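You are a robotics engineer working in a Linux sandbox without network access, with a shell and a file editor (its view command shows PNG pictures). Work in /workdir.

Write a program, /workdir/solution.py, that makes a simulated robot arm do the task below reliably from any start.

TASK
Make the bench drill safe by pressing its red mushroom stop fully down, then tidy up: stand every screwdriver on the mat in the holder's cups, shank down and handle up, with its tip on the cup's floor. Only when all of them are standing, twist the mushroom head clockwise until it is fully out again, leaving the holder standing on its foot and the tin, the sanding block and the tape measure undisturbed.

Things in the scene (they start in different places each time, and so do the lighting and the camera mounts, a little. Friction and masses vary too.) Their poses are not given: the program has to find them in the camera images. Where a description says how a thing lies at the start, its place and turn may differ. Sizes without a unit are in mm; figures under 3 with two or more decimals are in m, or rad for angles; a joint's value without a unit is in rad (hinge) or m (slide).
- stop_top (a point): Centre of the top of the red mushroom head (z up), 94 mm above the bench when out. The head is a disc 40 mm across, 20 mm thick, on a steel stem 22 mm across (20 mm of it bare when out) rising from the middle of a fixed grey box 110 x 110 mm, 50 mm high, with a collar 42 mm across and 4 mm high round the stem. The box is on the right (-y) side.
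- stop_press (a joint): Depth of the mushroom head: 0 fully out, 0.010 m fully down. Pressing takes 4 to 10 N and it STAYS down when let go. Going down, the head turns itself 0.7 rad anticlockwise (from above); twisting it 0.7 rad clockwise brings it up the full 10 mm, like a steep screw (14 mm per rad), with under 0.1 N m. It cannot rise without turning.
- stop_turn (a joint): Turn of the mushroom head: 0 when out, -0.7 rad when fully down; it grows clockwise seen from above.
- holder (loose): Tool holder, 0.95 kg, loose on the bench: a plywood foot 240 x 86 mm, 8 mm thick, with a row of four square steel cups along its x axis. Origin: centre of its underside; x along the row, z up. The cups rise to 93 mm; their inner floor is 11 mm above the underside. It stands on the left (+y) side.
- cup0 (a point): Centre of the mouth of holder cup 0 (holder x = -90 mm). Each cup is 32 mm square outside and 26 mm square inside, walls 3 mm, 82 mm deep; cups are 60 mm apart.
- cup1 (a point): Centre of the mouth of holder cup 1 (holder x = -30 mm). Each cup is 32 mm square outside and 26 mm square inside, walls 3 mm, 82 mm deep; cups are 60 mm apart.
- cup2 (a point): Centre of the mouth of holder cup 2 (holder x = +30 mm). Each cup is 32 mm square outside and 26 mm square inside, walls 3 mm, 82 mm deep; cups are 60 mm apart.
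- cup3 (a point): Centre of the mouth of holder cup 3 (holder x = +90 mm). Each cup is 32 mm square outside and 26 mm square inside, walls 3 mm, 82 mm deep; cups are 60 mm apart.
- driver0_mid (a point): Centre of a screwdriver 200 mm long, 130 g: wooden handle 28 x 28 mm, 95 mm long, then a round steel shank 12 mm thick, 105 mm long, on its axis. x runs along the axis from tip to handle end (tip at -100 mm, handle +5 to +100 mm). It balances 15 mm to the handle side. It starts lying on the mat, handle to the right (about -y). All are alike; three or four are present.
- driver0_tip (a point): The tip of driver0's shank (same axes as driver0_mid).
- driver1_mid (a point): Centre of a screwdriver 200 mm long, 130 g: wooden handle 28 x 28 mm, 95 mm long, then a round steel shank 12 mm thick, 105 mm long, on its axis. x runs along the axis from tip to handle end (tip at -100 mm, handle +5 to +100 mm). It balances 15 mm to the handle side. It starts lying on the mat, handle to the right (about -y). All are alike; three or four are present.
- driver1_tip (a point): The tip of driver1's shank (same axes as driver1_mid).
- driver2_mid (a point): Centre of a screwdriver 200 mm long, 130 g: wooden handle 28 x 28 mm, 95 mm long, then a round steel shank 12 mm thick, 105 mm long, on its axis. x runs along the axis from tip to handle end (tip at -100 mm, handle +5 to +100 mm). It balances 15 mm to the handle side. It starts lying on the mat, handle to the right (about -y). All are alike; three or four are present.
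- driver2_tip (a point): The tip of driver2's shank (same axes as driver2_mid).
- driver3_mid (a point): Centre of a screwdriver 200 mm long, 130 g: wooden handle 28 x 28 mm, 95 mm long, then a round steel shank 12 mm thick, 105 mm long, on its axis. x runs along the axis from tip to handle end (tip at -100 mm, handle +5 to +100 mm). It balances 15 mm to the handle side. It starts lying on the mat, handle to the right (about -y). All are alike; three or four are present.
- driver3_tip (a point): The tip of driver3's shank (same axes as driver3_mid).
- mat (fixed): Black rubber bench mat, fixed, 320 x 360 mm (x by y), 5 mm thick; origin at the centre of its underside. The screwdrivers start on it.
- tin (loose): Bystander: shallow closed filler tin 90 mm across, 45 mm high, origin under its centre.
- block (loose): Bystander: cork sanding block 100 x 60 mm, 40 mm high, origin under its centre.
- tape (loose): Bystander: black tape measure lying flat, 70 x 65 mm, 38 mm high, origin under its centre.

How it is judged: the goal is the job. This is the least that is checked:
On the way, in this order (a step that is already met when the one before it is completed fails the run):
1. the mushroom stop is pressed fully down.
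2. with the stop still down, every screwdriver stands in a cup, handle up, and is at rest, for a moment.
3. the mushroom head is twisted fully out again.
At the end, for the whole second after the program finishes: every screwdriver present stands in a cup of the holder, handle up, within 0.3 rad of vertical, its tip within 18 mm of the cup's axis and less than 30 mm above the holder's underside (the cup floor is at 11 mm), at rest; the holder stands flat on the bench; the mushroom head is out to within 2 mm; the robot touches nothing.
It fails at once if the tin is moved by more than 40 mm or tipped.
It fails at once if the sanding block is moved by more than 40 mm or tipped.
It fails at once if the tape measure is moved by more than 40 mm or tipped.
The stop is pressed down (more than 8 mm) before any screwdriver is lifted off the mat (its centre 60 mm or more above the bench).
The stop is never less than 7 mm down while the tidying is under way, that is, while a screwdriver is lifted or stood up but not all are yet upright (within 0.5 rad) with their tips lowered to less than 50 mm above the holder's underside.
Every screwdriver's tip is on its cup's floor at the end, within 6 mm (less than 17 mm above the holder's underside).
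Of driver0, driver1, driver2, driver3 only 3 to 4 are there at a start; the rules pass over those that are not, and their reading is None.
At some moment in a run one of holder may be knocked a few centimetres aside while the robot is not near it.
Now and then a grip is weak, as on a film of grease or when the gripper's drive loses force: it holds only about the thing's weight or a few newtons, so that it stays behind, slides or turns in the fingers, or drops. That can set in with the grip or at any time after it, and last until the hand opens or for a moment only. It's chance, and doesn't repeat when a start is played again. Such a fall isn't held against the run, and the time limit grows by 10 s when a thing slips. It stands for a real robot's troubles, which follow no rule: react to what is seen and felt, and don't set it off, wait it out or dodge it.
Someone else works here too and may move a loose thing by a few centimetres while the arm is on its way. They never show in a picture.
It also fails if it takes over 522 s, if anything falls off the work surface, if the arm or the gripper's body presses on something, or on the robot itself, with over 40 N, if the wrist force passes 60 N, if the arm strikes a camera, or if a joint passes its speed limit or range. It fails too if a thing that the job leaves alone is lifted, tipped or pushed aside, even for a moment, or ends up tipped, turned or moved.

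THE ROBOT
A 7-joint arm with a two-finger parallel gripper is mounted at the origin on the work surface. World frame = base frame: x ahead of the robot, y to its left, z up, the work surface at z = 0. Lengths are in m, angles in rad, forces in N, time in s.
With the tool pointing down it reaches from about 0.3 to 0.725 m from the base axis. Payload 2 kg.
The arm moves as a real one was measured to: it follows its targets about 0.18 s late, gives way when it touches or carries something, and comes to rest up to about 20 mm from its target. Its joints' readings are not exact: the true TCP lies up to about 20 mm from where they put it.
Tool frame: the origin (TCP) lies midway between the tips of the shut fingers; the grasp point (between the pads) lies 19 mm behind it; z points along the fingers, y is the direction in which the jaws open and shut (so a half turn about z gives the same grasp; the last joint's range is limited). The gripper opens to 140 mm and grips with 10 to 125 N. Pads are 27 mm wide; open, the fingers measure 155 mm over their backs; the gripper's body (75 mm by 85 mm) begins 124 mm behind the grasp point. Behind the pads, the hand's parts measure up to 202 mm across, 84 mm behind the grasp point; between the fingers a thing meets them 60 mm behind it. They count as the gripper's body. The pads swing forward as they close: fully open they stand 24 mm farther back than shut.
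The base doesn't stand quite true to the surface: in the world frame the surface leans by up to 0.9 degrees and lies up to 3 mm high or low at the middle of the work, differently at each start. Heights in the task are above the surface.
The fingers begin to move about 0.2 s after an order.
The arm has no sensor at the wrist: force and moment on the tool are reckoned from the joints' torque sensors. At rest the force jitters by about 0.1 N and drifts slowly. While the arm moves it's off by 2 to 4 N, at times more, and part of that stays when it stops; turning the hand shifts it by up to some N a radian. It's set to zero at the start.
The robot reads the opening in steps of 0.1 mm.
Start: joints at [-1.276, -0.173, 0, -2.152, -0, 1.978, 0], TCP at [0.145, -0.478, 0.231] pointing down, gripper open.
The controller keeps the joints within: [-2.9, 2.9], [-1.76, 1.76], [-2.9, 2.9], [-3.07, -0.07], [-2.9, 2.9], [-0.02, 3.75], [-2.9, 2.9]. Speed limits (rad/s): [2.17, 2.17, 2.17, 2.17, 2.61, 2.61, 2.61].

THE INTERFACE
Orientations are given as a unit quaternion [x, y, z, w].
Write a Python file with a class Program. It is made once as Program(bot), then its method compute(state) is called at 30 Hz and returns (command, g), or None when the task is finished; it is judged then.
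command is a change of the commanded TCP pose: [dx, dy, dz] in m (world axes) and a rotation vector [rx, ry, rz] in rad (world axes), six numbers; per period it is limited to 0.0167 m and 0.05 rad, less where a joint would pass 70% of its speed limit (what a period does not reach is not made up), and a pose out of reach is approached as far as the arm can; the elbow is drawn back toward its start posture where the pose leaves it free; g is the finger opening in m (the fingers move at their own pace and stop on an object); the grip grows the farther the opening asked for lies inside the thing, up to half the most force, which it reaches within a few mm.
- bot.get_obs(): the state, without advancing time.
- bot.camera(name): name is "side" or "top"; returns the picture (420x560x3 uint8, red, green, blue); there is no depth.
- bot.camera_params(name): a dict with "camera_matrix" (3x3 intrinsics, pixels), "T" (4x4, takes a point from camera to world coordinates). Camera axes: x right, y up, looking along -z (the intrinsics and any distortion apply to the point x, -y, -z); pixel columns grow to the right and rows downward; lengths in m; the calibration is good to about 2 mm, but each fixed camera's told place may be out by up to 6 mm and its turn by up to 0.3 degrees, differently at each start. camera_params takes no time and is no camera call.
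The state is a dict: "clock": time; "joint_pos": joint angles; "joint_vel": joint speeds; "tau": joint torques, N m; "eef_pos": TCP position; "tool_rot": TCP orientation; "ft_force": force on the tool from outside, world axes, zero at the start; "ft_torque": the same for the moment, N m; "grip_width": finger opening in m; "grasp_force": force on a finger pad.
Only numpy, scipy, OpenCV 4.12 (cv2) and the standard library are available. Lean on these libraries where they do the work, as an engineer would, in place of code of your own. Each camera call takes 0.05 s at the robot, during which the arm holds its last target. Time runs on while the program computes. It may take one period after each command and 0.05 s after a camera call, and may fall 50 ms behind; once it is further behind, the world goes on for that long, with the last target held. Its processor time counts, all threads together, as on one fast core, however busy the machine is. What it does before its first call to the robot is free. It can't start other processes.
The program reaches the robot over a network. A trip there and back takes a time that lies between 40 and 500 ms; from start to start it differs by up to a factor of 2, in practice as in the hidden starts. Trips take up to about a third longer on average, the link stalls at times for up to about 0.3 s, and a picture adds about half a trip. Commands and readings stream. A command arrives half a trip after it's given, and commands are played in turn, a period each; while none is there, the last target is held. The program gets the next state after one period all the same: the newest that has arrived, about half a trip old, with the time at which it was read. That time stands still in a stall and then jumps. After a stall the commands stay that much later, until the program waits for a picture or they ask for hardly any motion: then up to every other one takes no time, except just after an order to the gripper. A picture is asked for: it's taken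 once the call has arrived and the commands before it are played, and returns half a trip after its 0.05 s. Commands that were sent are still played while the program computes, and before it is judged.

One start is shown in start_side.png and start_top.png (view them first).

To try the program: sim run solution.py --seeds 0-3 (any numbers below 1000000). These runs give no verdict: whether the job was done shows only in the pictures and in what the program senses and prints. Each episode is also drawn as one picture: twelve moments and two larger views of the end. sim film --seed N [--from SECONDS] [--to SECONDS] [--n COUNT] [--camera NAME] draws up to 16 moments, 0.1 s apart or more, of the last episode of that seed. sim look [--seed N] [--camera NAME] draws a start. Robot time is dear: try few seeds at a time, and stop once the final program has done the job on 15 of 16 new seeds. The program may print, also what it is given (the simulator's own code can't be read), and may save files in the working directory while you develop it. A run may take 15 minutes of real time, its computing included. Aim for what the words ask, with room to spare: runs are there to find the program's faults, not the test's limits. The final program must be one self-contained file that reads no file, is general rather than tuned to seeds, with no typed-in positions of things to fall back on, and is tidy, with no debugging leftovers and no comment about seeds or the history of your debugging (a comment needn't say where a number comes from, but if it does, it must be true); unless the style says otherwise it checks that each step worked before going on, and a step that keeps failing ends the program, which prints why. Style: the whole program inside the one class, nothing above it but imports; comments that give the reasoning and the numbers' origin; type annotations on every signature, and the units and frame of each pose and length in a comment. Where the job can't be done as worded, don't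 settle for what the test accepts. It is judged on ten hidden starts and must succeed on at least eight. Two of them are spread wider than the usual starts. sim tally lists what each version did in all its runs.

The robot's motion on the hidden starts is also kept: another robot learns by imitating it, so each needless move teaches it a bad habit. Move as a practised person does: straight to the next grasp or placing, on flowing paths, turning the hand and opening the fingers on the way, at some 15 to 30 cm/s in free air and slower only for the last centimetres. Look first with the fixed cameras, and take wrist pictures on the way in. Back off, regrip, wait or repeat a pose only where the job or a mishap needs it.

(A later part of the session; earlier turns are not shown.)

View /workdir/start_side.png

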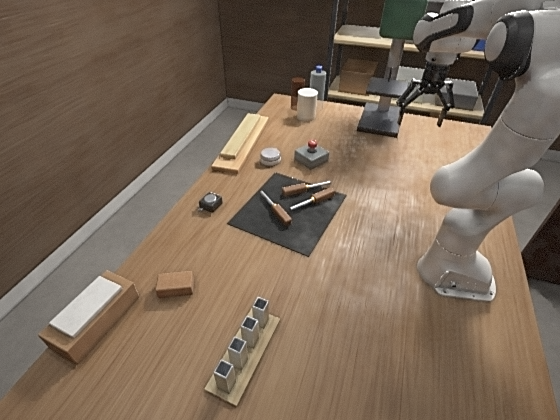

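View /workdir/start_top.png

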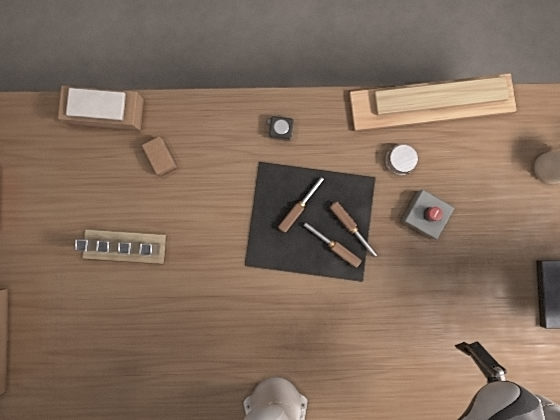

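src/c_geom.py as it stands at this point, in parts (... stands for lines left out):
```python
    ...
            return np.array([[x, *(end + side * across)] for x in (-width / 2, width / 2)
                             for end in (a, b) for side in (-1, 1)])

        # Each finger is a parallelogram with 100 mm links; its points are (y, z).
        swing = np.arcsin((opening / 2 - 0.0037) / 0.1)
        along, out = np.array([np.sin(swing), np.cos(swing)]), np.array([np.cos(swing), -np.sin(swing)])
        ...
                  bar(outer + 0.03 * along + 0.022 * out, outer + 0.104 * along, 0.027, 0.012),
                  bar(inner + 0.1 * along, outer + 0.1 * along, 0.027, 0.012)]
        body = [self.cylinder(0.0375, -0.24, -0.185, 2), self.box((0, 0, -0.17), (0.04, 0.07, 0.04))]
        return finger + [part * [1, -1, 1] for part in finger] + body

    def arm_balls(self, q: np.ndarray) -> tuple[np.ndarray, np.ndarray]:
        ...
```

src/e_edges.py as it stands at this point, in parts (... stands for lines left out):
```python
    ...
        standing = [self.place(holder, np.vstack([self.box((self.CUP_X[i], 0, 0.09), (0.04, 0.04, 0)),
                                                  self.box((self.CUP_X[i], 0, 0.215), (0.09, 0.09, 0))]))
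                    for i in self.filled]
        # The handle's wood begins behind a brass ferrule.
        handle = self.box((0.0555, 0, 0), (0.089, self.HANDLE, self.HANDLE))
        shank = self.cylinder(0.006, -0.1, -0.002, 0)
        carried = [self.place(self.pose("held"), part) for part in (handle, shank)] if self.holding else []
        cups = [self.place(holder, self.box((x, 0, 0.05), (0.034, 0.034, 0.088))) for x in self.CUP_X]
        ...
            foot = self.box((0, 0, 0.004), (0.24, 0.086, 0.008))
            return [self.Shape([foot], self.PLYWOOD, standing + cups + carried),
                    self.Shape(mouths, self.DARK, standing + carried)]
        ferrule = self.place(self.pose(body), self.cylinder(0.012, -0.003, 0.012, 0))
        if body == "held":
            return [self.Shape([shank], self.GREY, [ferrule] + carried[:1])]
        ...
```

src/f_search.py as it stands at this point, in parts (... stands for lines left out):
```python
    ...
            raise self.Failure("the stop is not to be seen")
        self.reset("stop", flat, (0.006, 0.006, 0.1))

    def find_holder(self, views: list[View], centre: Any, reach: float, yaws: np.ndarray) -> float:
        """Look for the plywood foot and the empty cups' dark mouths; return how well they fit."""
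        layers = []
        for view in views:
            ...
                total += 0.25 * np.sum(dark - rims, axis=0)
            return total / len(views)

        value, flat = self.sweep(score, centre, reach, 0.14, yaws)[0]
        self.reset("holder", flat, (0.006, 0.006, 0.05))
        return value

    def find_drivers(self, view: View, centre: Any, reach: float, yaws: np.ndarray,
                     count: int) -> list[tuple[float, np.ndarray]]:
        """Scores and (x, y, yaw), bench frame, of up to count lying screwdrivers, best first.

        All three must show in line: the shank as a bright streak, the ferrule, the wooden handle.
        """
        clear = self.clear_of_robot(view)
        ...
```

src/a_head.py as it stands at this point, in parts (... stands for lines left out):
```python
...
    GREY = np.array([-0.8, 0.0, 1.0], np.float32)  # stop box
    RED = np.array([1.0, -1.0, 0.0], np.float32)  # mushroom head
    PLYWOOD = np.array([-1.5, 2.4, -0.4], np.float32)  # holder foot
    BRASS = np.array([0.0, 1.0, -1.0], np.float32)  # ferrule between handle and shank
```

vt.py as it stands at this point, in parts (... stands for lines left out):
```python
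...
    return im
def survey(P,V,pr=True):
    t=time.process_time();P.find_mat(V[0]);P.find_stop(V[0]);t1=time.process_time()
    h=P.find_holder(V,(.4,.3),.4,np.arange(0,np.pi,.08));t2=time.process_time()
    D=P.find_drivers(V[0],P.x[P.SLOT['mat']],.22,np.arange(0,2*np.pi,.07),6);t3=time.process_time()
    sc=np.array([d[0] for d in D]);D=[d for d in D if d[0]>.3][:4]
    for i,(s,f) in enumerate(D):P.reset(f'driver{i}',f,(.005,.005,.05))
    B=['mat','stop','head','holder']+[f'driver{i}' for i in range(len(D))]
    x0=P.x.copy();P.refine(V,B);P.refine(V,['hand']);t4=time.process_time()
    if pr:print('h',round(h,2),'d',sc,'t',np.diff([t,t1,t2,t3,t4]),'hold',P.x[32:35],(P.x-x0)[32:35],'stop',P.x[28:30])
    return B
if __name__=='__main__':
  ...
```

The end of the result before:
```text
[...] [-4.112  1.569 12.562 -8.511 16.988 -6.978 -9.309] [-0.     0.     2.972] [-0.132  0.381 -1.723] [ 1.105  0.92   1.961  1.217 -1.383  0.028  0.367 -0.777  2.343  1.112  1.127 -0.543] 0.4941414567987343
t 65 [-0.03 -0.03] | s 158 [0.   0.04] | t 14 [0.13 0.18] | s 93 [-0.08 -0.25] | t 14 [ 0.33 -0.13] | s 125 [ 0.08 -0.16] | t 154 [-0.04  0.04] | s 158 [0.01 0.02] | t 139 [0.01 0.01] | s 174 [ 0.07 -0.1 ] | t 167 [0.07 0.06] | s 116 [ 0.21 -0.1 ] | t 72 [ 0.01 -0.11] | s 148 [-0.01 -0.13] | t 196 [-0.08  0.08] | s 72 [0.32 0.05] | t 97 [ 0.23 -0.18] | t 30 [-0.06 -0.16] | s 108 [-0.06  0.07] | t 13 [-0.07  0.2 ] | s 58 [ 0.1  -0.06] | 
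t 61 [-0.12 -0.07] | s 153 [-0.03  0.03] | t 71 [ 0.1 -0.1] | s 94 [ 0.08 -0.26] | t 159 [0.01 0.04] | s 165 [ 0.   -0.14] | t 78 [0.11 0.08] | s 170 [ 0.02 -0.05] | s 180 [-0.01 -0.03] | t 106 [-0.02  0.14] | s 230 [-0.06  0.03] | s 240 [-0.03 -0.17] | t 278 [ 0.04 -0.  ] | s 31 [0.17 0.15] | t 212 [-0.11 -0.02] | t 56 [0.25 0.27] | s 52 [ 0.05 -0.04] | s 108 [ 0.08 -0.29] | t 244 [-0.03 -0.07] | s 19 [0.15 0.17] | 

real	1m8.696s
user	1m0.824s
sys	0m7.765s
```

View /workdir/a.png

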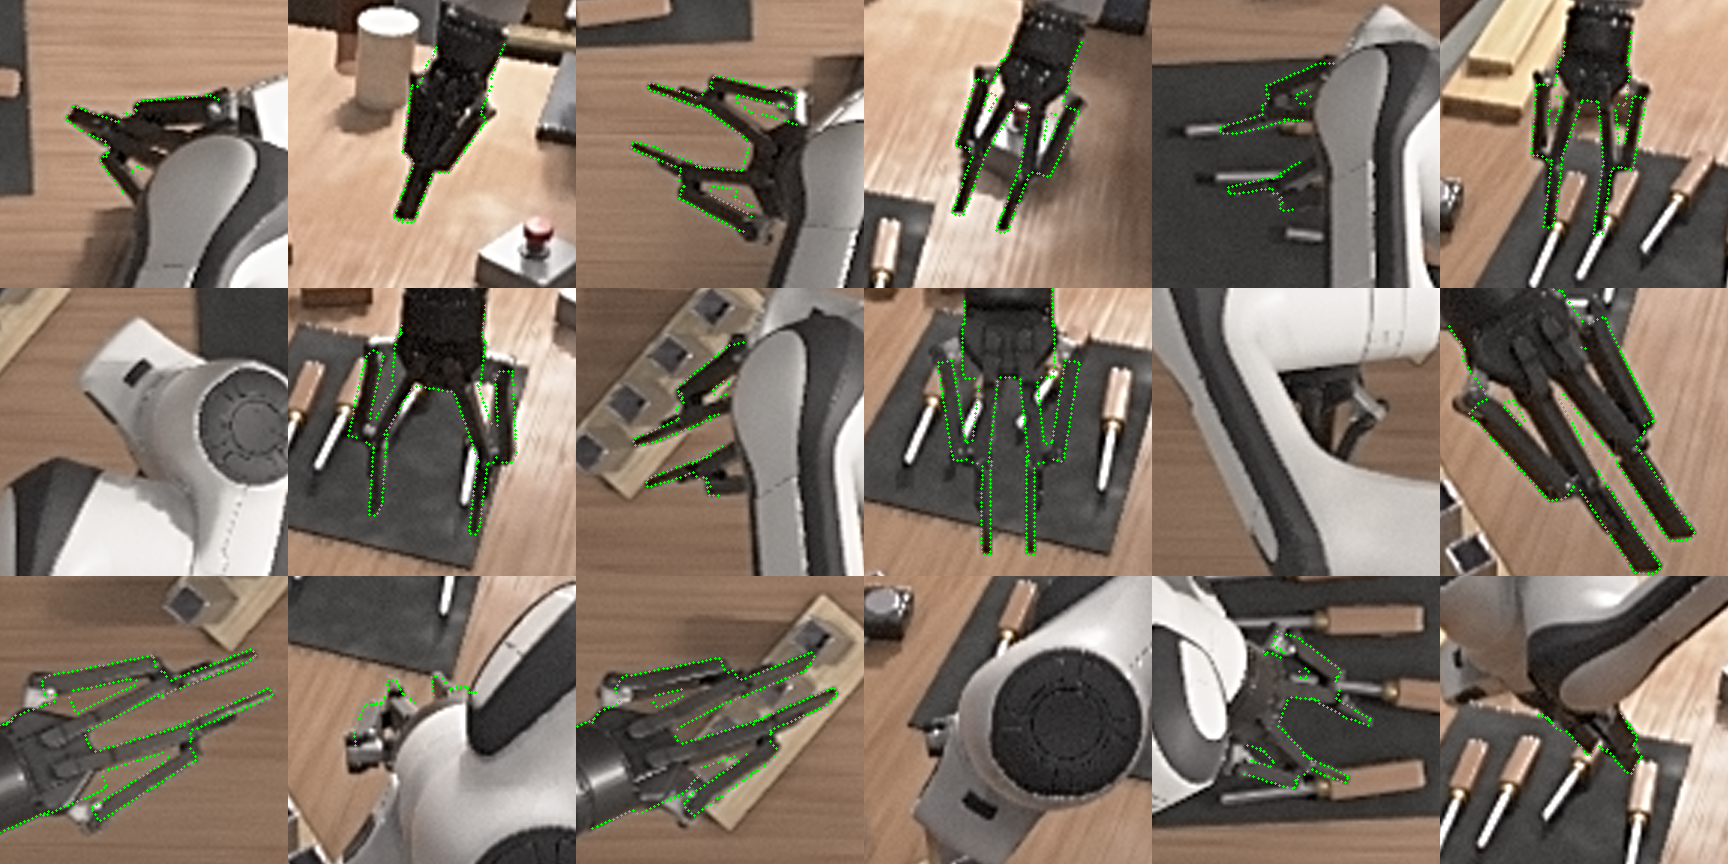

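```bash
cd /workdir; python3 - <<'E'
import re
def sub(f,a,b):
    s=open(f).read();assert a in s,(f,a);open(f,'w').write(s.replace(a,b))
s=open('src/c_geom.py').read()
a=s.index("        # Each finger is a parallelogram");b=s.index("        return finger + [part")
s=s[:a]+'''        # Each finger is a parallelogram with 100 mm links; its points are (y, z). The bars' sizes
        # are fitted to the hand's outline in pictures, where dark parts look a little thin.
        swing = np.arcsin((opening / 2 - 0.0037) / 0.1)
        along = np.array([np.sin(swing), np.cos(swing)])
        out = np.array([along[1], -along[0]])
        inner, outer = np.array([0.0127, -0.179]), np.array([0.0283, -0.184])
        pad_root = np.array([opening / 2 + 0.00375, inner[1] + 0.1 * along[1]])
        finger = [bar(pad_root, pad_root + [0.0, 0.0785], 0.0245, 0.0064),
                  bar(inner, inner + 0.103 * along, 0.034, 0.013),
                  bar(outer + 0.029 * along + 0.021 * out, outer + 0.105 * along, 0.0225, 0.0115),
                  bar(inner + 0.096 * along, outer + 0.096 * along, 0.0255, 0.008)]
        body = [self.cylinder(0.0365, -0.24, -0.188, 2), self.box((0, 0, -0.169), (0.035, 0.074, 0.04))]
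'''+s[b:]
open('src/c_geom.py','w').write(s)
sub('src/e_edges.py','''        # The handle's wood begins behind a brass ferrule.
        handle = self.box((0.0555, 0, 0), (0.089, self.HANDLE, self.HANDLE))
        shank = self.cylinder(0.006, -0.1, -0.002, 0)''','''        # Rounded edges make both parts look thinner than they are; a ferrule sits between them.
        handle = self.box((0.0525, 0, 0), (0.094, 0.026, 0.026))
        shank = self.cylinder(0.005, -0.0995, -0.007, 0)''')
sub('src/e_edges.py','self.cylinder(0.012, -0.003, 0.012, 0)','self.cylinder(0.012, -0.009, 0.006, 0)')
s=open('src/f_search.py').read()
s=s.replace('''yaws: np.ndarray) -> float:
        """Look for the plywood foot and the empty cups' dark mouths; return how well they fit."""''','''
                    yaws: np.ndarray) -> tuple[float, np.ndarray]:
        """Score and (x, y, yaw), bench frame, of the best plywood foot with dark mouths above."""''').replace("float, \n","float,\n")
s=s.replace('''        value, flat = self.sweep(score, centre, reach, 0.14, yaws)[0]
        self.reset("holder", flat, (0.006, 0.006, 0.05))
        return value
''','''        return self.sweep(score, centre, reach, 0.14, yaws)[0]
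''')
s=s[:s.index("        All three must show")]+'''        The shank is a bright, colourless streak, with the wood of the handle at one end of it.
        """
        layers = cv2.transform(view.image, np.array([self.BLUE, self.WARM, self.GREY]))
        layers, cell = layers * self.clear_of_robot(view)[..., None], 0.003

        def score(flat: np.ndarray, half: float) -> np.ndarray:
            steel, wood, grey = cv2.split(self.plan_view(view, layers, flat, 0.019, half, cell))
            middle, left, right = self.patches(steel, cell, (0.027, 0.009), [(0, 0), (0, 0.012), (0, -0.012)])
            streak = np.clip((middle - np.maximum(left, right)) / 30, -1, 1)
            streak = np.minimum(streak, self.patches(grey, cell, (0.027, 0.009), [(0, 0)])[0] / 10 + 1)
            shank = self.patches(streak, cell, (0, 0), [(x, 0) for x in (-0.084, -0.054, -0.024, -0.117)])
            middle, left, right = self.patches(wood, cell, (0.027, 0.015), [(0, 0), (0, 0.024), (0, -0.024)])
            # Wood on the wooden bench only just stands out, so that counts for little.
            apart = np.minimum(np.abs(middle - left) / 25, 1) + np.minimum(np.abs(middle - right) / 25, 1)
            wooden = np.clip((middle - 30) / 25, 0, 1) * (0.6 + 0.2 * apart)
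            handle = self.patches(wooden, cell, (0, 0), [(x, 0) for x in (0.018, 0.051, 0.084)])
            steel_part = (shank[:3].mean(axis=0) + shank[:3].min(axis=0)) / 2 - 0.3 * np.maximum(shank[3], 0)
            # The last term centres the peak on the shank.
            return (steel_part * (handle.mean(axis=0) + handle.min(axis=0)) / 2
                    + self.patches(steel, cell, (0.087, 0.009), [(-0.054, 0)])[0] / 2500)

        def shank_centre(flat: np.ndarray) -> np.ndarray:
            return flat[:2] - 0.054 * np.array([np.cos(flat[2]), np.sin(flat[2])])

        found: list[tuple[float, np.ndarray]] = []
        for value, flat in self.sweep(score, centre, reach, 0.135, yaws, count):
            if len(found) < count and all(np.linalg.norm(shank_centre(flat) - shank_centre(other)) > 0.025
                                          and np.linalg.norm(flat[:2] - other[:2]) > 0.015 for _, other in found):
                found.append((value, flat))
        return found

    def mark_angle(self, top: View) -> float | None:
        """Heading (rad, modulo pi) of the white stripe on the mushroom head; None if it is hidden."""
        flat, height = self.x[self.SLOT["stop"]] * [1, 1, 0], self.HEAD_TOP - self.x[self.SLOT["depth"]][0]
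        if self.plan_view(top, self.clear_of_robot(top), flat, height, 0.016, 0.001).min() < 1:
            return None
        green = self.plan_view(top, top.image[..., 1], flat, height, 0.016, 0.001)
        disc = cv2.circle(np.zeros(green.shape, np.float32), (16, 16), 15, 1.0, -1)
        level, peak = np.percentile(green[disc > 0], (50, 98))
        moments = cv2.moments(np.maximum(green - (0.7 * level + 0.3 * peak), 0) * disc)
        axis = complex(moments["mu20"] - moments["mu02"], 2 * moments["mu11"])
        is_stripe = abs(axis) > 0.4 * (moments["mu20"] + moments["mu02"])
        return np.angle(axis) / 2 if is_stripe else None

'''
open('src/f_search.py','w').write(s)
sub('src/a_head.py','''    BRASS = np.array([0.0, 1.0, -1.0], np.float32)  # ferrule between handle and shank
''','')
sub('vt.py',"h=P.find_holder(V,(.4,.3),.4,np.arange(0,np.pi,.08));","h,f=P.find_holder(V,(.4,.3),.4,np.arange(0,np.pi,.08));P.reset('holder',f,(.006,.006,.05));")
sub('vt.py',"d[0]>.3]","d[0]>.7]")
sub('vt.py',"print('h',","print(P.mark_angle(V[0])-P.x[30],'h',")
E
export OMP_NUM_THREADS=1 OPENBLAS_NUM_THREADS=1; python3 vt.py | grep hold.\\[
cat > src/b_init.py <<'E'
    WORK = (0.5, 0.0)  # m, world: the middle of the arm's reach, round which things are sought
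    STEP_LIMIT = (0.0165, 0.049)  # m and rad per period, just inside the interface's limits

    def __init__(self, bot: Any) -> None:
        cv2.setNumThreads(1)  # all threads' time counts, so more of them gain nothing
        self.bot = bot
        self.state: dict[str, Any] = {}
        self.views: list[Program.View] = []

        # Priors: about half of the worst errors that the robot's description allows.
        self.x, self.cov = np.zeros(50), np.eye(50)
        self.reset("joints", 0.0, 0.012)
        self.reset("top", 0.0, [0.0035] * 3 + [0.003] * 3)
        self.reset("side", 0.0, [0.0035] * 3 + [0.003] * 3)
        self.reset("bench", 0.0, (0.002, 0.008, 0.008))
        self.reset("slack", 0.0, 0.001)
        self.reset("depth", 0.0, 0.0002)

        self.rest: dict[str, float] = {}  # lying screwdrivers: axis height above the bench, m
        self.total = 0  # screwdrivers present
        self.filled: list[int] = []  # cups
        self.order: list[int] = []  # cups, in the order of filling
        self.holding = False
        self.mark_out: float | None = None  # heading of the head's stripe when it is out, rad

        self.grip = 0.14  # opening asked for, m
        self.sent = np.eye(4)  # the controller's target, in the joint readings' idea of the world
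        self.goal = np.eye(4)  # where the tool should truly be
        self.q = np.zeros(7)  # true joint angles that give the goal
        self.sliding = np.zeros(7)  # direction in which each joint last moved, -1 to 1
        self.trim = np.zeros(6)  # correction of the target: m and rad, world axes
        self.lag = 20  # periods from a command until its effect is read
        self.trail: deque[tuple[np.ndarray, np.ndarray]] = deque(maxlen=60)  # past goals and trims
        self.script = self.job()

    def compute(self, state: dict[str, Any]) -> tuple[np.ndarray, float] | None:
        self.state = state
        try:
            return next(self.script), self.grip
        except StopIteration:
            print("Done: the screwdrivers stand in the holder and the stop is out again.")
        except self.Failure as reason:
            print(f"Giving up: {reason}.")
        return None

E
cat > src/g_motion.py <<'E'
    # ------------------------------------------------------------------ moving

    @staticmethod
    def ease(u: Any) -> Any:
        """A smooth rise from 0 to 1 as u goes from 0 to 1."""
        u = np.clip(u, 0.0, 1.0)
        return u * u * (3 - 2 * u)

    def spring_target(self, push: float) -> np.ndarray:
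        """The target that holds the joints at self.q against friction, the load and a push (N, down).

        The arm is a soft spring, some 0.5 N/mm, in which friction alone leaves 5 mm of play. Only
        four fifths of the friction are offset, since too much would make the arm hunt.
        """
        frames = self.links(self.q)
        flange = self.jacobian(frames, self.place(frames[6], self.FLANGE * self.UP))
        stiffness = np.diag(self.JOINT_SPRING) + flange.T @ (self.FLANGE_SPRING[:, None] * flange)
        lift = 1.3 * self.holding - push  # a screwdriver weighs 1.3 N
        torque = 0.8 * self.FRICTION * self.sliding + lift * self.jacobian(frames, frames[7, :3, 3])[2]
        return self.tool(self.q - self.x[self.SLOT["joints"]] + np.linalg.solve(stiffness, torque))

    def rebase(self) -> None:
        """With the arm at rest, take where it truly is as the start of the next motion."""
        self.q = self.state["joint_pos"] + self.x[self.SLOT["joints"]]
        self.goal = self.pose("hand")
        self.trim = self.between(self.spring_target(0.0), self.sent)
        self.trail.extend([(self.goal, self.trim.copy())] * self.trail.maxlen)

    def step(self, goal: np.ndarray, steer: np.ndarray | None = None, push: float = 0.0) -> np.ndarray:
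        """One period's command toward a goal for the tool, pushing down with some N.

        If steer names a point (m, tool frame), its measured error is trimmed away. The readings
        are old, so they are compared with the goal and the trim of the time they stem from.
        """
        frames = self.links(self.q)
        jacobian = self.jacobian(frames, frames[7, :3, 3])
        inverse = np.linalg.pinv(jacobian)
        change = inverse @ self.between(frames[7], self.moved(goal, -self.x[self.SLOT["slack"]]))
        change += (np.eye(7) - inverse @ jacobian) @ (self.POSTURE_PULL * (self.POSTURE - self.q))
        self.q, self.goal = self.q + change, goal
        if steer is not None:
            past = list(self.trail)[-self.lag - 12:-self.lag + 4]
            errors = self.place(np.array([pose for pose, _ in past]), steer) - self.place(self.pose("hand"), steer)
            then = np.argmin(np.linalg.norm(errors, axis=1))
            correction = np.clip(0.12 * (past[then][1][:3] + errors[then] - self.trim[:3]), -0.0005, 0.0005)
            self.trim[:3] += correction
            change = change + inverse[:, :3] @ correction
        self.trail.append((goal, self.trim.copy()))
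        self.sliding = np.clip(self.sliding + np.clip(change / 0.003, -0.3, 0.3), -1, 1)
        target = self.moved(self.spring_target(push), self.trim[:3], self.trim[3:])
        command = self.between(self.sent, target)
        command /= max(1.0, *(np.linalg.norm(command.reshape(2, 3), axis=1) / self.STEP_LIMIT))
        self.sent = self.moved(self.sent, command[:3], command[3:])
        return command

    def hold(self, periods: int, until: Callable[[], bool] = lambda: False) -> Action:
        """Keep the target for some periods, or until a condition is met."""
        for _ in range(periods):
            if until():
                return
            self.trail.append((self.goal, self.trim.copy()))
            yield np.zeros(6)

    def follow(self, path: np.ndarray, joints: np.ndarray, speed: float = 0.28) -> Action:
        """Run along tool poses at up to a speed in m/s; joints are the angles that go with them."""
        moves = self.between(path[:-1], path[1:])
        # Turning and the joints are kept to about 1.1 rad/s, well below where commands are cut.
        times = np.linalg.norm([np.linalg.norm(moves[:, :3], axis=1) / speed,
                                np.linalg.norm(moves[:, 3:], axis=1) / 1.2,
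                                np.abs(np.diff(joints, axis=0)).max(axis=1) / 1.2], ord=6, axis=0)
        clock = np.concatenate([[0.0], np.cumsum(times + 1e-6)])
        count = int(clock[-1] / self.PERIOD) + 14
        ticks = np.arange(1, count)
        pace = self.ease(ticks / 12) * self.ease(ticks[::-1] / 15)
        for at in np.interp(np.cumsum(pace) / pace.sum() * clock[-1], clock, np.arange(len(path))):
            i = min(int(at), len(moves) - 1)
            yield self.step(self.moved(path[i], *(moves[i] * (at - i)).reshape(2, 3)))

    def shift(self, offset: np.ndarray, speed: float = 0.15) -> Action:
        """Move the tool straight by an offset (m, world axes)."""
        yield from self.follow(np.array([self.goal, self.moved(self.goal, offset)]), np.zeros((2, 7)), speed)

    def travel(self, target: np.ndarray, leave: np.ndarray, arrive: np.ndarray,
               opening: float | None = None) -> Action:
        """Go to a tool pose in one arc, setting the fingers' opening (m) on the way.

        leave and arrive (m, world axes) point from the arc's ends to its Bezier control points.
        The hand turns as it would if the joints went straight there, which keeps the wrist clear
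        of its limits. Of a few arcs, the shortest that keeps its distance from things is taken.
        """
        u = np.linspace(0, 1, 41)[:, None]
        joints = self.q + self.ease((u - 0.08) / 0.88) * (self.solve(target[None])[0][0] - self.q)
        path = self.tool(joints)
        path = self.moved(path, 0.0, self.ease(u) * self.between(path[-1], target)[3:])
        start, end = self.goal[:3, 3], target[:3, 3]
        centres, radii = self.robot_balls(joints)
        centres = centres - path[:, None, :3, 3]
        sideways = self.toward_empty() if self.holding else np.zeros(3)
        options = []
        for rise, swing in itertools.product((0.0, 0.05, 0.1, 0.16, 0.24), (0.0, 0.1, 0.2)[:1 + 2 * self.holding]):
            first, second = start + leave + rise * self.UP, end + arrive + rise * self.UP + swing * sideways
            arc = (1 - u) ** 3 * start + 3 * (1 - u) ** 2 * u * first + 3 * (1 - u) * u ** 2 * second + u ** 3 * end
            balls = centres + arc[:, None]
            gaps = self.gaps(balls, radii, self.filled, clutter=True)
            # The ends may be close to things; the distance asked for grows away from them.
            wanted = np.minimum.reduce([gaps[i] + 0.3 * np.linalg.norm(balls - balls[i], axis=2)[..., None]
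                                        for i in (0, -1)] + [np.full(gaps.shape, 0.045)])
            length = np.linalg.norm(np.diff(arc, axis=0), axis=1).sum()
            options.append((length + 15 * max(0.0, np.max(wanted - gaps) - 0.004), arc))
        path[:, :3, 3] = min(options, key=lambda option: option[0])[1]
        for command in self.follow(path, joints):
            if opening is not None and np.linalg.norm(self.goal[:3, 3] - start) > min(0.1, np.linalg.norm(end - start) / 2):
                self.grip = opening
            yield command

    def approach(self, target: np.ndarray, axis: np.ndarray, point: np.ndarray, gate: float,
                 tolerance: float, guard: float = np.inf) -> Action:
        """Come down along an axis (world, pointing back) onto a tool pose; return if it got there.

        The point (m, tool frame) is brought onto the line within a tolerance (m) before it passes
        the gate (m short of the target). Until it is seen nearer than guard (m), the goal stays
        within 25 mm of it, which limits the force on an obstacle to about 10 N.
        """
        end = self.place(target, point)
        error = self.place(self.goal, point) - end
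        left, turn = error @ axis, self.between(target, self.goal)[3:]
        aside = error - left * axis
        aligning = 10 + 250 * np.linalg.norm(aside) + 30 * np.linalg.norm(turn)  # periods
        aligned, speed, stuck = False, 0.0, 0
        for n in itertools.count(1):
            error = self.place(self.pose("hand"), point) - end
            seen = error @ axis
            aligned |= n > aligning and (np.linalg.norm(error - seen * axis) < tolerance or n > aligning + 90)
            floor = 0.0 if aligned else gate
            if seen > guard and aligned:
                floor = max(floor, seen - 0.025)
            speed = min(speed + 0.01, 0.1, np.sqrt(0.4 * max(left - floor, 0.0)))  # 0.3 m/s2 up, 0.2 down
            left -= min(speed * self.PERIOD, max(left - floor, 0.0))
            fade = 1 - self.ease(n / aligning)
            goal = self.moved(target, 0.0, fade * turn)
            goal[:3, 3] += end + left * axis + fade * aside - self.place(goal, point)
            yield self.step(goal, point if left > gate - 0.01 else None)
            stuck = stuck + 1 if aligned and speed < 0.01 else 0
            if left <= 0.0 or stuck > self.lag + 10:
                return left <= 0.0

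E
cat > src/h_plan.py <<'E'
    # ------------------------------------------------------------------ choosing poses

    def solve(self, poses: np.ndarray) -> tuple[np.ndarray, np.ndarray]:
        """Joint angles for tool poses, and for each a cost that rises near the arm's limits."""
        bearing = np.arctan2(poses[:, 1, 3], poses[:, 0, 3])
        q = np.tile([0.0, 0.0, 0.0, -2.2, 0.0, 2.2, 0.0], (len(poses), 1))
        q[:, 0], q[:, 6] = bearing, bearing - np.arctan2(poses[:, 0, 1], -poses[:, 1, 1])
        for n in range(14):
            frames = self.links(q)
            error = self.between(frames[:, 7], poses)[..., None]
            jacobian = self.jacobian(frames, frames[:, 7, :3, 3])
            turned = np.swapaxes(jacobian, 1, 2)
            pull = ((8 if n < 10 else 0) * self.POSTURE_PULL * (self.POSTURE - q))[..., None]
            change = pull + turned @ np.linalg.solve(jacobian @ turned + 2e-4 * np.eye(6), error - jacobian @ pull)
            q += change[..., 0] / np.maximum(1.0, np.abs(change).max(axis=1) / 0.35)
        q[:, 6] = (q[:, 6] + np.pi) % (2 * np.pi) - np.pi
        # Comfortable ranges: short of the limits, of full stretch, and of the hand lining up with
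        # the forearm (joint 6 near pi), where the controller flips the wrist.
        low = np.array([-2.4, -1.2, -1.0, -2.7, -1.4, 0.9, -2.3])
        high = np.array([2.4, 1.3, 1.0, -1.2, 1.4, 2.6, 2.3])
        strain = 25 * np.sum((q - np.clip(q, low, high)) ** 2, axis=1)
        return q, strain + 50 * (np.abs(error).max(axis=(1, 2)) > 0.003)

    @staticmethod
    def effort(start: np.ndarray, end: np.ndarray) -> np.ndarray:
        """Cost of a move between joint angles; the light wrist joints count for less."""
        return np.linalg.norm((end - start) * [1, 1, 1, 1, 0.6, 0.6, 0.6], axis=-1)

    def robot_balls(self, q: np.ndarray) -> tuple[np.ndarray, np.ndarray]:
        """Balls (m, world) covering the wrist, the hand and what it holds."""
        arm, arm_radii = self.arm_balls(q)
        centres, radii = self.hand_balls(q, max(self.grip, self.HANDLE) if self.holding else 0.05)
        groups = [(arm[..., -6:, :], arm_radii[-6:]), (centres, radii)]
        if self.holding:
            stations = np.linspace(-0.095, 0.085, 7)
            driver = self.tool(q) @ self.in_hand(self.x[self.SLOT["held"]])
            groups.append((self.place(driver, stations[:, None] * [1, 0, 0]), np.where(stations < 0, 0.007, 0.018)))
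        return np.concatenate([c for c, _ in groups], axis=-2), np.concatenate([r for _, r in groups])

    def gaps(self, centres: np.ndarray, radii: np.ndarray, filled: Sequence[int],
             clutter: bool = False) -> np.ndarray:
        """Distances (m) from balls to the stop, the holder and the screwdrivers in filled cups.

        With clutter, the whole bench counts as covered with things as high as the bystanders.
        """
        boxes = [("stop", (0, 0, 0.025), (0.11, 0.11, 0.05)), ("stop", (0, 0, 0.07), (0.04, 0.04, 0.048)),
                 ("holder", (0, 0, 0.046), (0.212, 0.032, 0.094))]
        boxes += [("holder", (self.CUP_X[i], 0, 0.16), (0.045, 0.055, 0.11)) for i in filled]
        boxes += [("bench", (0, 0, -0.5), (4, 4, 1.06))] * clutter
        local = {body: self.place(np.linalg.inv(self.pose(body)), centres) for body in {b[0] for b in boxes}}
        beyond = np.stack([np.abs(local[body] - centre) - np.array(size) / 2 for body, centre, size in boxes], axis=-2)
        return np.linalg.norm(np.maximum(beyond, 0), axis=-1) + np.minimum(beyond.max(axis=-1), 0) - radii[:, None]

    def crowding(self, q: np.ndarray, filled: Sequence[int]) -> np.ndarray:
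        """Cost of the hand or the wrist coming within 25 mm of a thing, or the wrist near the bench."""
        (arm, arm_radii), hand = self.arm_balls(q), self.hand_balls(q, 0.045)
        nearest = np.minimum(self.gaps(*hand, filled).min(axis=(1, 2)),
                             self.gaps(arm[:, -6:], arm_radii[-6:] + 0.03, filled, True).min(axis=(1, 2)))
        return 1.2 * np.maximum(1 - nearest / 0.025, 0) ** 2

    def unseen(self, q: np.ndarray, points: np.ndarray) -> np.ndarray:
        """Share of some points (m, world) that the robot would hide, for each camera."""
        (arm, arm_radii), (hand, hand_radii) = self.arm_balls(q), self.hand_balls(q, 0.04)
        # The fingers themselves are thin and hide little.
        centres = np.concatenate([arm, hand[:, hand_radii > 0.023]], axis=1)
        radii = np.concatenate([arm_radii, hand_radii[hand_radii > 0.023]]) + 0.012
        return np.array([self.hidden(points, view.mount[:3, 3], centres, radii).mean(axis=-1) for view in self.views])

    def hand_turns(self, yaws: Any, tilts: Any) -> np.ndarray:
        """Tool poses at the origin, fingers tilted from straight down toward a heading (rad).

        The result is indexed by heading, tilt and the two half turns that give the same grasp.
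        """
        angles = [(yaw, np.pi - tilt, half) for yaw in yaws for tilt in tilts for half in (0, np.pi)]
        turns = Rotation.from_euler("ZYZ", angles).as_rotvec()
        return self.rigid(turns, 0.0).reshape(len(yaws), len(tilts), 2, 4, 4)

    def grasps(self, driver: str) -> np.ndarray:
        """Tool poses that grasp a lying screwdriver's handle, the fingers leaning toward its tip.

        The lean shares the quarter turn between grasp and cup: the hand need not lie level there.
        """
        tilts = np.array([0.15, 0.3, 0.45, 0.6, 0.75])
        turns = self.hand_turns([np.pi], tilts)[0]
        # The pinch is 20 mm from the balance point, and the pads' lowest edge, 13.5 mm beside the
        # TCP, stays 3 mm above what the handle lies on.
        turns[..., 0, 3] = 0.035 - (turns[..., :3, :3] @ self.PINCH)[..., 0]
        turns[..., 2, 3] = (0.003 - self.HANDLE / 2 + 0.0135 * np.sin(tilts))[:, None]
        return self.pose(driver) @ turns.reshape(-1, 4, 4)

    def toward_empty(self) -> np.ndarray:
        """Unit vector (world) along the row of cups in the order of filling."""
        return self.pose("holder")[:3, 0] * np.sign(self.order[-1] - self.order[0])

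    def standing(self, cup: int, height: float, yaws: np.ndarray) -> np.ndarray:
        """Poses of a screwdriver in line with a cup, its tip at a height (m) above the foot's underside.

        It leans a little away from the empty cups, so that once let go it settles out of the way.
        """
        holder = self.pose("holder")
        lean = 0.05 * np.cross(self.toward_empty(), self.UP)
        upright = self.rigid(yaws[:, None] * self.UP, 0.0) @ self.rigid((0, -np.pi / 2, 0), 0.0)
        mouth = self.place(holder, np.array([self.CUP_X[cup], 0, self.CUP_MOUTH]))
        poses = self.moved(upright, mouth, lean + np.cross(self.UP, holder[:3, 2]))
        return poses @ self.rigid(0.0, (height - self.CUP_MOUTH) * np.array([1, 0, 0]) - self.TIP)

    def placings(self, cup: int, filled: Sequence[int], holds: np.ndarray) -> tuple[np.ndarray, ...]:
        """Tool poses above a cup, joint angles and costs, indexed by hold and heading.

        A hold is the screwdriver's pose in the tool frame.
        """
        yaws = np.arange(24) * np.pi / 12
        drivers = self.standing(cup, self.HOVER, yaws)
        poses = drivers @ np.linalg.inv(holds)[:, None]
        above, strain = self.solve(poses.reshape(-1, 4, 4))
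        below, strain_below = self.solve(self.moved(poses, (self.CUP_FLOOR - self.HOVER) * self.UP).reshape(-1, 4, 4))
        top, side = self.unseen(above, self.place(drivers[0], np.outer([-0.15, -0.1, -0.07, -0.04, -0.01], [1, 0, 0])))
        cost = strain + strain_below + self.crowding(below, filled) + 0.8 * top + 1.5 * side + 4 * top * side
        return poses, above.reshape(len(holds), -1, 7), cost.reshape(len(holds), -1)

    def options(self, cup: int, filled: Sequence[int]) -> list[tuple[float, str, int]]:
        """For each lying screwdriver, the cost and the index of its best grasp for a cup."""
        first = next(iter(self.rest))
        _, placed, place_cost = self.placings(cup, filled, np.linalg.inv(self.grasps(first)) @ self.pose(first))
        best = []
        for driver in self.rest:
            grasps = self.grasps(driver)
            q, strain = self.solve(np.concatenate([grasps, grasps @ self.STAND_OFF]))
            low, above = np.split(q, 2)
            top, side = self.unseen(above, self.place(self.pose(driver), np.outer(np.linspace(-0.1, 0.1, 7), [1, 0, 0])))
            cost = (sum(np.split(strain, 2)) + self.crowding(low, self.filled) + 0.7 * top + 0.3 * side + 3 * top * side
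                    + self.effort(self.q, above) + np.min(place_cost + self.effort(low[:, None], placed), axis=1))
            best.append((cost.min(), driver, int(cost.argmin())))
        return best

    def choose_order(self) -> None:
        """Fill the row from the end that suits the arm, with the hand always on the empty side."""
        costs = []
        for self.order in ([0, 1, 2, 3], [3, 2, 1, 0]):
            costs.append((sum(cost for cost, _, _ in self.options(self.order[2], self.order[:2])), self.order))
        self.order = min(costs)[1]

    def next_cup(self) -> int:
        return next(cup for cup in self.order if cup not in self.filled)

E
cat > src/i_look.py <<'E'
    # ------------------------------------------------------------------ looking

    def photograph(self) -> None:
        """Take both pictures, each with the joint readings that go with it."""
        self.views = []
        for name in ("top", "side"):
            image = self.bot.camera(name).astype(np.float32)
            told, self.state = self.bot.camera_params(name), self.bot.get_obs()
            self.views.append(self.View(name, image, np.array(told["camera_matrix"]), np.array(told["T"]),
                                        np.array(self.state["joint_pos"]), self.state["grip_width"]))

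    def survey(self) -> None:
        """The first look: find everything, and with it the cameras' errors and the bench's lean."""
        began = self.state["clock"]
        self.sent = self.rigid(Rotation.from_quat(self.state["tool_rot"]).as_rotvec(), self.state["eef_pos"])
        self.photograph()
        # Two pictures take about three trips; a command shows after one trip and the arm's 0.18 s.
        self.lag = int(np.clip(((self.state["clock"] - began) / 2.8 + 0.25) / self.PERIOD, 9, 30))
        top = self.views[0]
        self.find_mat(top)
        self.find_stop(top)
        value, flat = self.find_holder(self.views, (self.WORK[0] - 0.1, 0.35), 0.33, np.arange(0, np.pi, 0.08))
        if value < 0.25:
            raise self.Failure("the holder is not to be seen")
        self.reset("holder", flat, (0.006, 0.006, 0.05))
        found = self.find_drivers(top, self.x[self.SLOT["mat"]], 0.22, np.arange(0, 2 * np.pi, 0.07), 4)
        for value, flat in found:
            if value > 0.6:
                self.add_driver(flat)
        self.total = len(self.rest)
        if self.total < 3:
            raise self.Failure(f"only {self.total} screwdrivers are to be seen")
        self.refine(self.views, ["mat", "stop", "head", "holder", *self.rest])
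        self.refine(self.views, ["hand"])
        self.mark_out = self.mark_angle(top)
        self.rebase()

    def add_driver(self, flat: np.ndarray, name: str | None = None) -> None:
        """Note a screwdriver lying at (x, y, yaw), bench frame."""
        name = name or next(f"driver{i}" for i in range(4) if f"driver{i}" not in self.rest)
        self.reset(name, flat, (0.005, 0.005, 0.05))
        self.rest[name] = 0.0
        handle = self.place(np.linalg.inv(self.pose("mat")) @ self.pose(name), np.array([0.03, 0, 0]))
        self.rest[name] = self.HANDLE / 2 + self.MAT_TOP * bool(np.all(np.abs(handle[:2]) < (0.17, 0.19)))

    def track_holder(self) -> None:
        """Find the holder again, in case it has been knocked or moved."""
        old = self.x[self.SLOT["holder"]].copy()
        value, flat = self.find_holder(self.views, old, 0.09, old[2] + np.arange(-8, 9) * 0.06)
        self.reset("holder", flat if value > 0.15 else old, (0.005, 0.005, 0.04))

    def track_drivers(self) -> None:
        """Find each lying screwdriver again, wherever it is in sight."""
        for name in list(self.rest):
            old = self.x[self.SLOT[name]].copy()
            for reach, turns in ((0.006, [0.0]), (0.08, np.arange(-10, 11) * 0.07)):
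                found = [hit for view in self.views for hit in self.find_drivers(view, old, reach, old[2] + np.array(turns), 1)]
                value, flat = max(found, key=lambda hit: hit[0])
                if value > 0.6:
                    self.add_driver(flat, name)
                    break

    def look(self, bodies: list[str]) -> Action:
        yield from self.hold(3)
        self.photograph()
        self.reset("slack", 0.0, 0.001)
        if "holder" in bodies:
            self.track_holder()
        if any(b in self.rest for b in bodies):
            self.track_drivers()
        self.refine(self.views, ["hand", *bodies])
        self.rebase()

E
cat > src/j_task.py <<'E'
    # ------------------------------------------------------------------ the job

    HOVER = 0.145
    STAND_OFF = np.eye(4) + np.outer([0, 0, -0.075, 0], [0, 0, 0, 1])

    def press_stop(self) -> Action:
        """Press the head down with an edge of the shut fingertips, under which it turns freely."""
        top = self.place(self.pose("stop"), self.HEAD_TOP * self.UP)
        turns = self.hand_turns(np.arange(24) * np.pi / 12, [0.35]).reshape(-1, 4, 4)
        edges = np.outer(-0.0135 * np.sign(turns[:, 2, 0]), [1, 0, 0])  # m, tool frame
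        turns[:, :3, 3] = top + 0.04 * self.UP - (turns[:, :3, :3] @ edges[..., None])[..., 0]
        q, strain = self.solve(turns)
        hidden = self.unseen(q, top + np.outer([0.0, 0.04, 0.07], self.UP)).sum(axis=0)
        best = np.argmin(strain + self.effort(self.q, q) + 2 * hidden)
        self.grip = 0.0
        yield from self.travel(turns[best], np.zeros(3), 0.05 * self.UP)
        yield from self.look(["stop", "head"])
        top = self.place(self.pose("stop"), self.HEAD_TOP * self.UP)
        touch = self.moved(turns[best], top - self.place(turns[best], edges[best]))
        yield from self.approach(touch, self.UP, edges[best], 0.008, 0.005)
        for n in range(1, 30 + self.lag):
            yield self.step(self.moved(touch, -self.HEAD_TRAVEL * self.ease(n / 20) * self.UP), push=17 * self.ease(n / 28))
        print("pressed", self.place(self.pose("hand"), edges[best]) - top, self.state["ft_force"])
        for n in range(8, -1, -1):
            yield self.step(self.goal, push=17 * n / 9)
        self.reset("depth", self.HEAD_TRAVEL, 0.001)

    def pick(self, leave: np.ndarray) -> Action:
        _, driver, index = min(self.options(self.next_cup(), self.filled))
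        above = self.grasps(driver)[index] @ self.STAND_OFF
        yield from self.travel(above, leave, -0.04 * above[:3, 2], 0.05)
        yield from self.look(["holder", *self.rest])
        print("mark", self.mark_out, self.mark_angle(self.views[0]))
        grasp = self.grasps(driver)[index]
        yield from self.approach(grasp, -grasp[:3, 2], self.PINCH, 0.042, 0.004)
        self.grip = 0.0
        yield from self.hold(self.lag + 20, lambda: self.state["grasp_force"] > 15)
        hand = np.linalg.inv(self.pose(driver)) @ self.pose("hand")
        pinch = self.place(hand, self.PINCH)
        held = np.array([pinch[0], pinch[2] * np.sign(hand[1, 1]), np.arctan2(-hand[0, 2], hand[0, 0])])
        print("grip", self.state["grip_width"], self.state["grasp_force"], pinch, held)
        self.reset("held", held, (0.003, 0.003, 0.02))
        self.holding = True
        del self.rest[driver]

    def put(self) -> Action:
        cup = self.next_cup()
        poses, q, cost = self.placings(cup, self.filled, self.in_hand(self.x[self.SLOT["held"]])[None])
        best = np.argmin(cost[0] + self.effort(self.q, q[0]))
        yield from self.travel(poses[0, best], 0.15 * self.UP, 0.04 * self.UP)
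        yield from self.look(["holder"])
        hold = self.in_hand(self.x[self.SLOT["held"]])
        driver = self.standing(cup, self.CUP_FLOOR - 0.004, np.array([best * np.pi / 12]))[0]
        depth = self.CUP_MOUTH - self.CUP_FLOOR + 0.004
        ok = yield from self.approach(driver @ np.linalg.inv(hold), driver[:3, 0], self.place(hold, self.TIP),
                                      depth + 0.008, 0.0025, depth - 0.008)
        yield from self.hold(self.lag)
        print("put", ok, self.place(np.linalg.inv(self.pose("holder")) @ self.pose("held"), self.TIP), self.state["ft_force"])
        self.grip, self.holding = 0.045, False
        self.filled.append(cup)
        yield from self.hold(10)

    def twist_stop(self, leave: np.ndarray) -> Action:
        top = self.pose("head")[:3, 3]
        turns = self.moved(self.hand_turns(np.arange(24) * np.pi / 12, [0.0])[:, 0, 0], top + 0.035 * self.UP)
        q, strain = self.solve(turns)
        best = np.argmin(strain + self.effort(self.q, q) + 10 * (q[:, 6] > 1.4))
        yield from self.travel(turns[best], leave, 0.05 * self.UP, 0.07)
        yield from self.look(["stop", "holder"])
        grasp = self.moved(turns[best], self.pose("head")[:3, 3] - 0.017 * self.UP - turns[best][:3, 3])
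        yield from self.approach(grasp, self.UP, self.PINCH, 0.025, 0.004)
        self.grip = 0.037
        yield from self.hold(self.lag + 20, lambda: self.state["grasp_force"] > 5)
        print("head", self.state["grip_width"], self.state["grasp_force"])
        for n in range(1, 40 + self.lag):
            turn = 0.85 * self.ease(n / 40)
            yield self.step(self.moved(grasp, 0.012 * min(turn / 0.7, 1) * self.UP, -turn * self.UP))
        print("twist", self.between(grasp, self.pose("hand")), self.state["ft_torque"], self.state["grasp_force"])
        self.grip = 0.07
        yield from self.hold(10)
        self.reset("depth", 0.0, 0.001)
        yield from self.travel(self.moved(self.goal, (-0.06, -0.1, 0.1)), 0.08 * self.UP, np.zeros(3))
        yield from self.look(["stop", "holder"])
        print("mark", self.mark_out, self.mark_angle(self.views[0]))

    def job(self) -> Action:
        self.survey()
        self.choose_order()
        yield from self.press_stop()
        leave = 0.08 * self.UP
        while self.rest:
            yield from self.pick(leave)
            yield from self.put()
            leave = -0.12 * self.goal[:3, 2]
        yield from self.twist_stop(leave)
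E
cat > devtail.py <<'E'

import pickle as _pk, time as _tm, traceback as _tb, copy as _cp
np.set_printoptions(precision=4,suppress=True,linewidth=170)
_Base=Program
class Program(_Base):
    def __init__(s,bot):
        s.L=[];s.K=[];s.t0=_tm.time();super().__init__(bot)
    def snap(s):
        return {k:_cp.deepcopy(getattr(s,k)) for k in ('x','cov','rest','filled','order','holding','state','mark_out','total','q','grip','goal')}
    def photograph(s):
        super().photograph();s.K.append({'views':[(v.name,np.uint8(v.image))+tuple(v[2:]) for v in s.views],'pre':s.snap()});s.tp=_tm.process_time()
    def rebase(s):
        g=s.goal;super().rebase()
        if s.K and 'post' not in s.K[-1]:
            s.K[-1]['post']=s.snap();print(f"[{len(s.K)-1}] t={s.state['clock']:.1f} cpu={_tm.process_time()-s.tp:.2f} off={(s.between(g,s.goal)[:3]*1e3).round(1)} trim={(s.trim*1e3).round(0)} lag={s.lag} q={s.q.round(2)}")
    def compute(s,st):
        try: r=super().compute(st)
        except Exception: print(_tb.format_exc()[-1500:]);r=None
        s.L.append((st,s.goal.copy(),s.pose('hand'),s.grip,s.trim.copy(),None if r is None else r[0],s.x[35:38].copy(),s.holding))
        if r is None or st['clock']>400:
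            _pk.dump((s.L,s.K),open(f'/workdir/data/run_{s.t0:.2f}.pkl','wb'));print('dump',f'run_{s.t0:.2f}');return None
        return r
E
cat > mk.sh <<'E'
cat src/[a-j]_*.py > solution.py; cat solution.py devtail.py > dev.py
E
sh mk.sh; sim run dev.py --seeds 0
```

```text
-1.5689433141327225 h 1.08 d [1.042 1.042 1.04  1.038 0.321 0.158] t [0.266 0.49  0.863 0.471] hold [0.425 0.398 2.966] [ 0.002 -0.003  0.006] stop [ 0.495 -0.308]
0.01300512753488714 h 0.95 d [1.067 1.065 1.064 0.589 0.362 0.352] t [0.275 0.547 0.876 0.573] hold [0.434 0.269 0.411] [-0.001  0.001  0.011] stop [ 0.602 -0.265]
-1.5545460747731012 h 1.03 d [1.044 1.044 1.043 1.042 0.491 0.295] t [0.267 0.653 0.9   0.525] hold [0.454 0.431 2.854] [-0.001  0.001 -0.026] stop [ 0.487 -0.336]
-1.542604840260093 h 0.94 d [1.043 1.043 1.043 1.042 0.336 0.231] t [0.224 0.537 0.849 0.527] hold [0.527 0.324 2.441] [ 0.001 -0.002  0.041] stop [ 0.34  -0.404]
-1.5637063542127714 h 0.97 d [1.045 1.037 1.037 0.389 0.268 0.234] t [0.232 0.624 0.801 0.35 ] hold [0.424 0.424 1.153] [0.    0.002 0.033] stop [ 0.458 -0.283]
-1.5408800349517593 h 1.15 d [1.041 1.04  1.04  1.04  0.278 0.225] t [0.198 0.447 0.765 0.423] hold [0.473 0.303 0.559] [-0.    -0.001 -0.001] stop [ 0.427 -0.419]
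-1.5267033584558893 h 0.74 d [1.047 1.043 1.042 0.259 0.232 0.188] t [0.172 0.535 0.742 0.367] hold [0.485 0.39  2.102] [ 0.    -0.004  0.022] stop [ 0.494 -0.372]
-0.05334719288303018 h 1.02 d [1.065 1.061 1.056 0.353 0.319 0.281] t [0.19  0.483 0.975 0.509] hold [0.435 0.413 1.461] [ 0.003 -0.004  0.021] stop [ 0.615 -0.362]
-1.573560325046799 h 0.92 d [1.043 1.041 1.041 1.041 0.263 0.23 ] t [0.201 0.585 0.774 0.517] hold [0.417 0.315 0.805] [ 0.001 -0.002  0.005] stop [ 0.599 -0.322]
0.05495023100896054 h 0.85 d [1.051 1.049 1.045 1.045 0.309 0.232] t [0.236 0.501 0.827 0.585] hold [0.474 0.37  3.052] [0.002 0.001 0.012] stop [ 0.502 -0.435]
-1.5733814224288398 h 0.66 d [1.044 1.043 1.043 1.041 0.432 0.244] t [0.208 0.493 0.848 0.412] hold [0.477 0.362 0.486] [-0.002 -0.002  0.006] stop [ 0.417 -0.482]
-1.5958827059003635 h 0.65 d [1.056 1.055 1.055 1.049 0.458 0.297] t [0.232 0.458 0.901 0.56 ] hold [0.364 0.371 1.427] [-0.001  0.002 -0.013] stop [ 0.479 -0.441]
seed 0: ran (93.11 s, 2.36 s of it while the program computed)
  peaks (forces smoothed over 0.04 s; joint_speed as a share of its limit): {'wrist_N': 19.62, 'joint_speed': 0.84}; upsets: ['holder knocked at 50.9 s']
  printed:
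    [0] t=1.4 cpu=1.95 off=[ 151.  -471.8  219.6] trim=[-0.  0.  0.  0.  0. -0.] lag=22 q=[-1.27 -0.16  0.   -2.17  0.01  1.99 -0.01]
    [1] t=5.7 cpu=0.08 off=[ 1.7  0.3 -7.5] trim=[  1.   2.   8.  10.  -5. -10.] lag=22 q=[-0.9   0.3   0.22 -1.84  0.26  1.98  1.01]
    pressed [ 0.0012  0.0006 -0.0103] [ 1.5359  2.3735 19.2177]
    [2] t=11.9 cpu=1.04 off=[-0.7  1.2 -1.4] trim=[ 2. -1.  9. 13. -6. -4.] lag=22 q=[-0.55  0.69  0.34 -1.54  0.39  1.72  0.79]
    mark -0.39985262455622433 None
    grip 0.024701999999999998 62.014692415177706 [0.0382 0.0009 0.0139] [ 0.0382 -0.0139  0.7528]
    [3] t=18.5 cpu=0.32 off=[ 5.6 -6.5 10.9] trim=[ 0.  0.  1.  5.  0. -1.] lag=22 q=[ 0.36 -0.21  0.41 -2.32 -0.85  2.55  1.44]
    put True [-0.0841  0.0039  0.0061] [-2.6844 -1.5075 -3.3676]
    [4] t=26.8 cpu=0.69 off=[-2.6 -4.6 -5.7] trim=[  1.   6.   6.  11. -10.  -1.] lag=22 q=[ 0.48 -0.01 -0.09 -2.45 -0.6   2.28  2.11]
    mark -0.39985262455622433 0.3159422315934685
    grip 0.025391999999999998 62.161234821542166 [0.0402 0.0022 0.0093] [0.0402 0.0093 2.6974]
    [5] t=36.3 cpu=0.25 off=[ 0.4  0.5 -8.9] trim=[  0.   3.  14.  12. -21.   1.] lag=22 q=[ 0.91 -0.03  0.24 -2.26 -1.23  1.99 -1.02]
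    put True [-0.0252  0.0016  0.01  ] [-1.5969 -3.5716  1.7831]
    [6] t=45.7 cpu=0.47 off=[-1.1  1.4 -0.9] trim=[  1.   0.  11.  -6. -17.  -3.] lag=22 q=[ 0.18  0.53 -0.21 -1.6   0.29  2.02 -2.32]
    mark -0.39985262455622433 0.3180213524434744
    grip 0.02622 36.51471555233002 [ 0.0342 -0.      0.0106] [0.0342 0.0106 2.9936]
    [7] t=52.5 cpu=0.60 off=[0.5 1.  0.7] trim=[  0.  -2.   8.  10. -16.  -0.] lag=22 q=[ 1.22  0.1   0.19 -2.3  -1.38  1.63 -0.75]
    put True [ 0.0326 -0.0002  0.0158] [-0.4447 -5.5528  5.2367]
    [8] t=61.8 cpu=0.38 off=[-0.1  0.7 -3.1] trim=[  1.   0.  11.  -6. -14.  -4.] lag=22 q=[ 0.17  0.75 -0.14 -1.24  0.27  1.91 -2.13]
    mark -0.39985262455622433 0.3129268879909494
    grip 0.02622 35.95472037792206 [ 0.0342 -0.0006  0.011 ] [0.0342 0.011  2.9924]
    [9] t=69.4 cpu=0.37 off=[ 68.7 -47.2 -41.4] trim=[ -75.   30.   50. -237. -208.  -86.] lag=22 q=[ 1.08 -0.06  0.13 -2.39 -1.17  1.87 -0.73]
    put False [0.0872 0.0003 0.0973] [-4.011  -3.211  11.5974]
    [10] t=82.4 cpu=0.41 off=[-4.1 -9.4 -3.4] trim=[-65.  45.  52.  85. 287.  -3.] lag=22 q=[-0.04 -0.04 -0.69 -2.59 -1.13  3.16  0.52]
    head 0.049817999999999994 6.138529451563954
    twist [ 0.0018 -0.001   0.0136 -0.3038 -0.0416 -0.7828] [ 1.58   -1.0442  0.5052] 48.25201794505119
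    [11] t=91.1 cpu=0.22 off=[ 0.7 -5.5  2.3] trim=[-68.  54.  35. 425. 151. -28.] lag=22 q=[-0.35  0.11 -0.25 -2.02 -0.4   2.16  0.5 ]
    mark -0.39985262455622433 None
    Done: the screwdrivers stand in the holder and the stop is out again.
    dump run_1799219114.33
seed 0 drawn, picture: /workdir/pics/film_15_0.png
1 run
```

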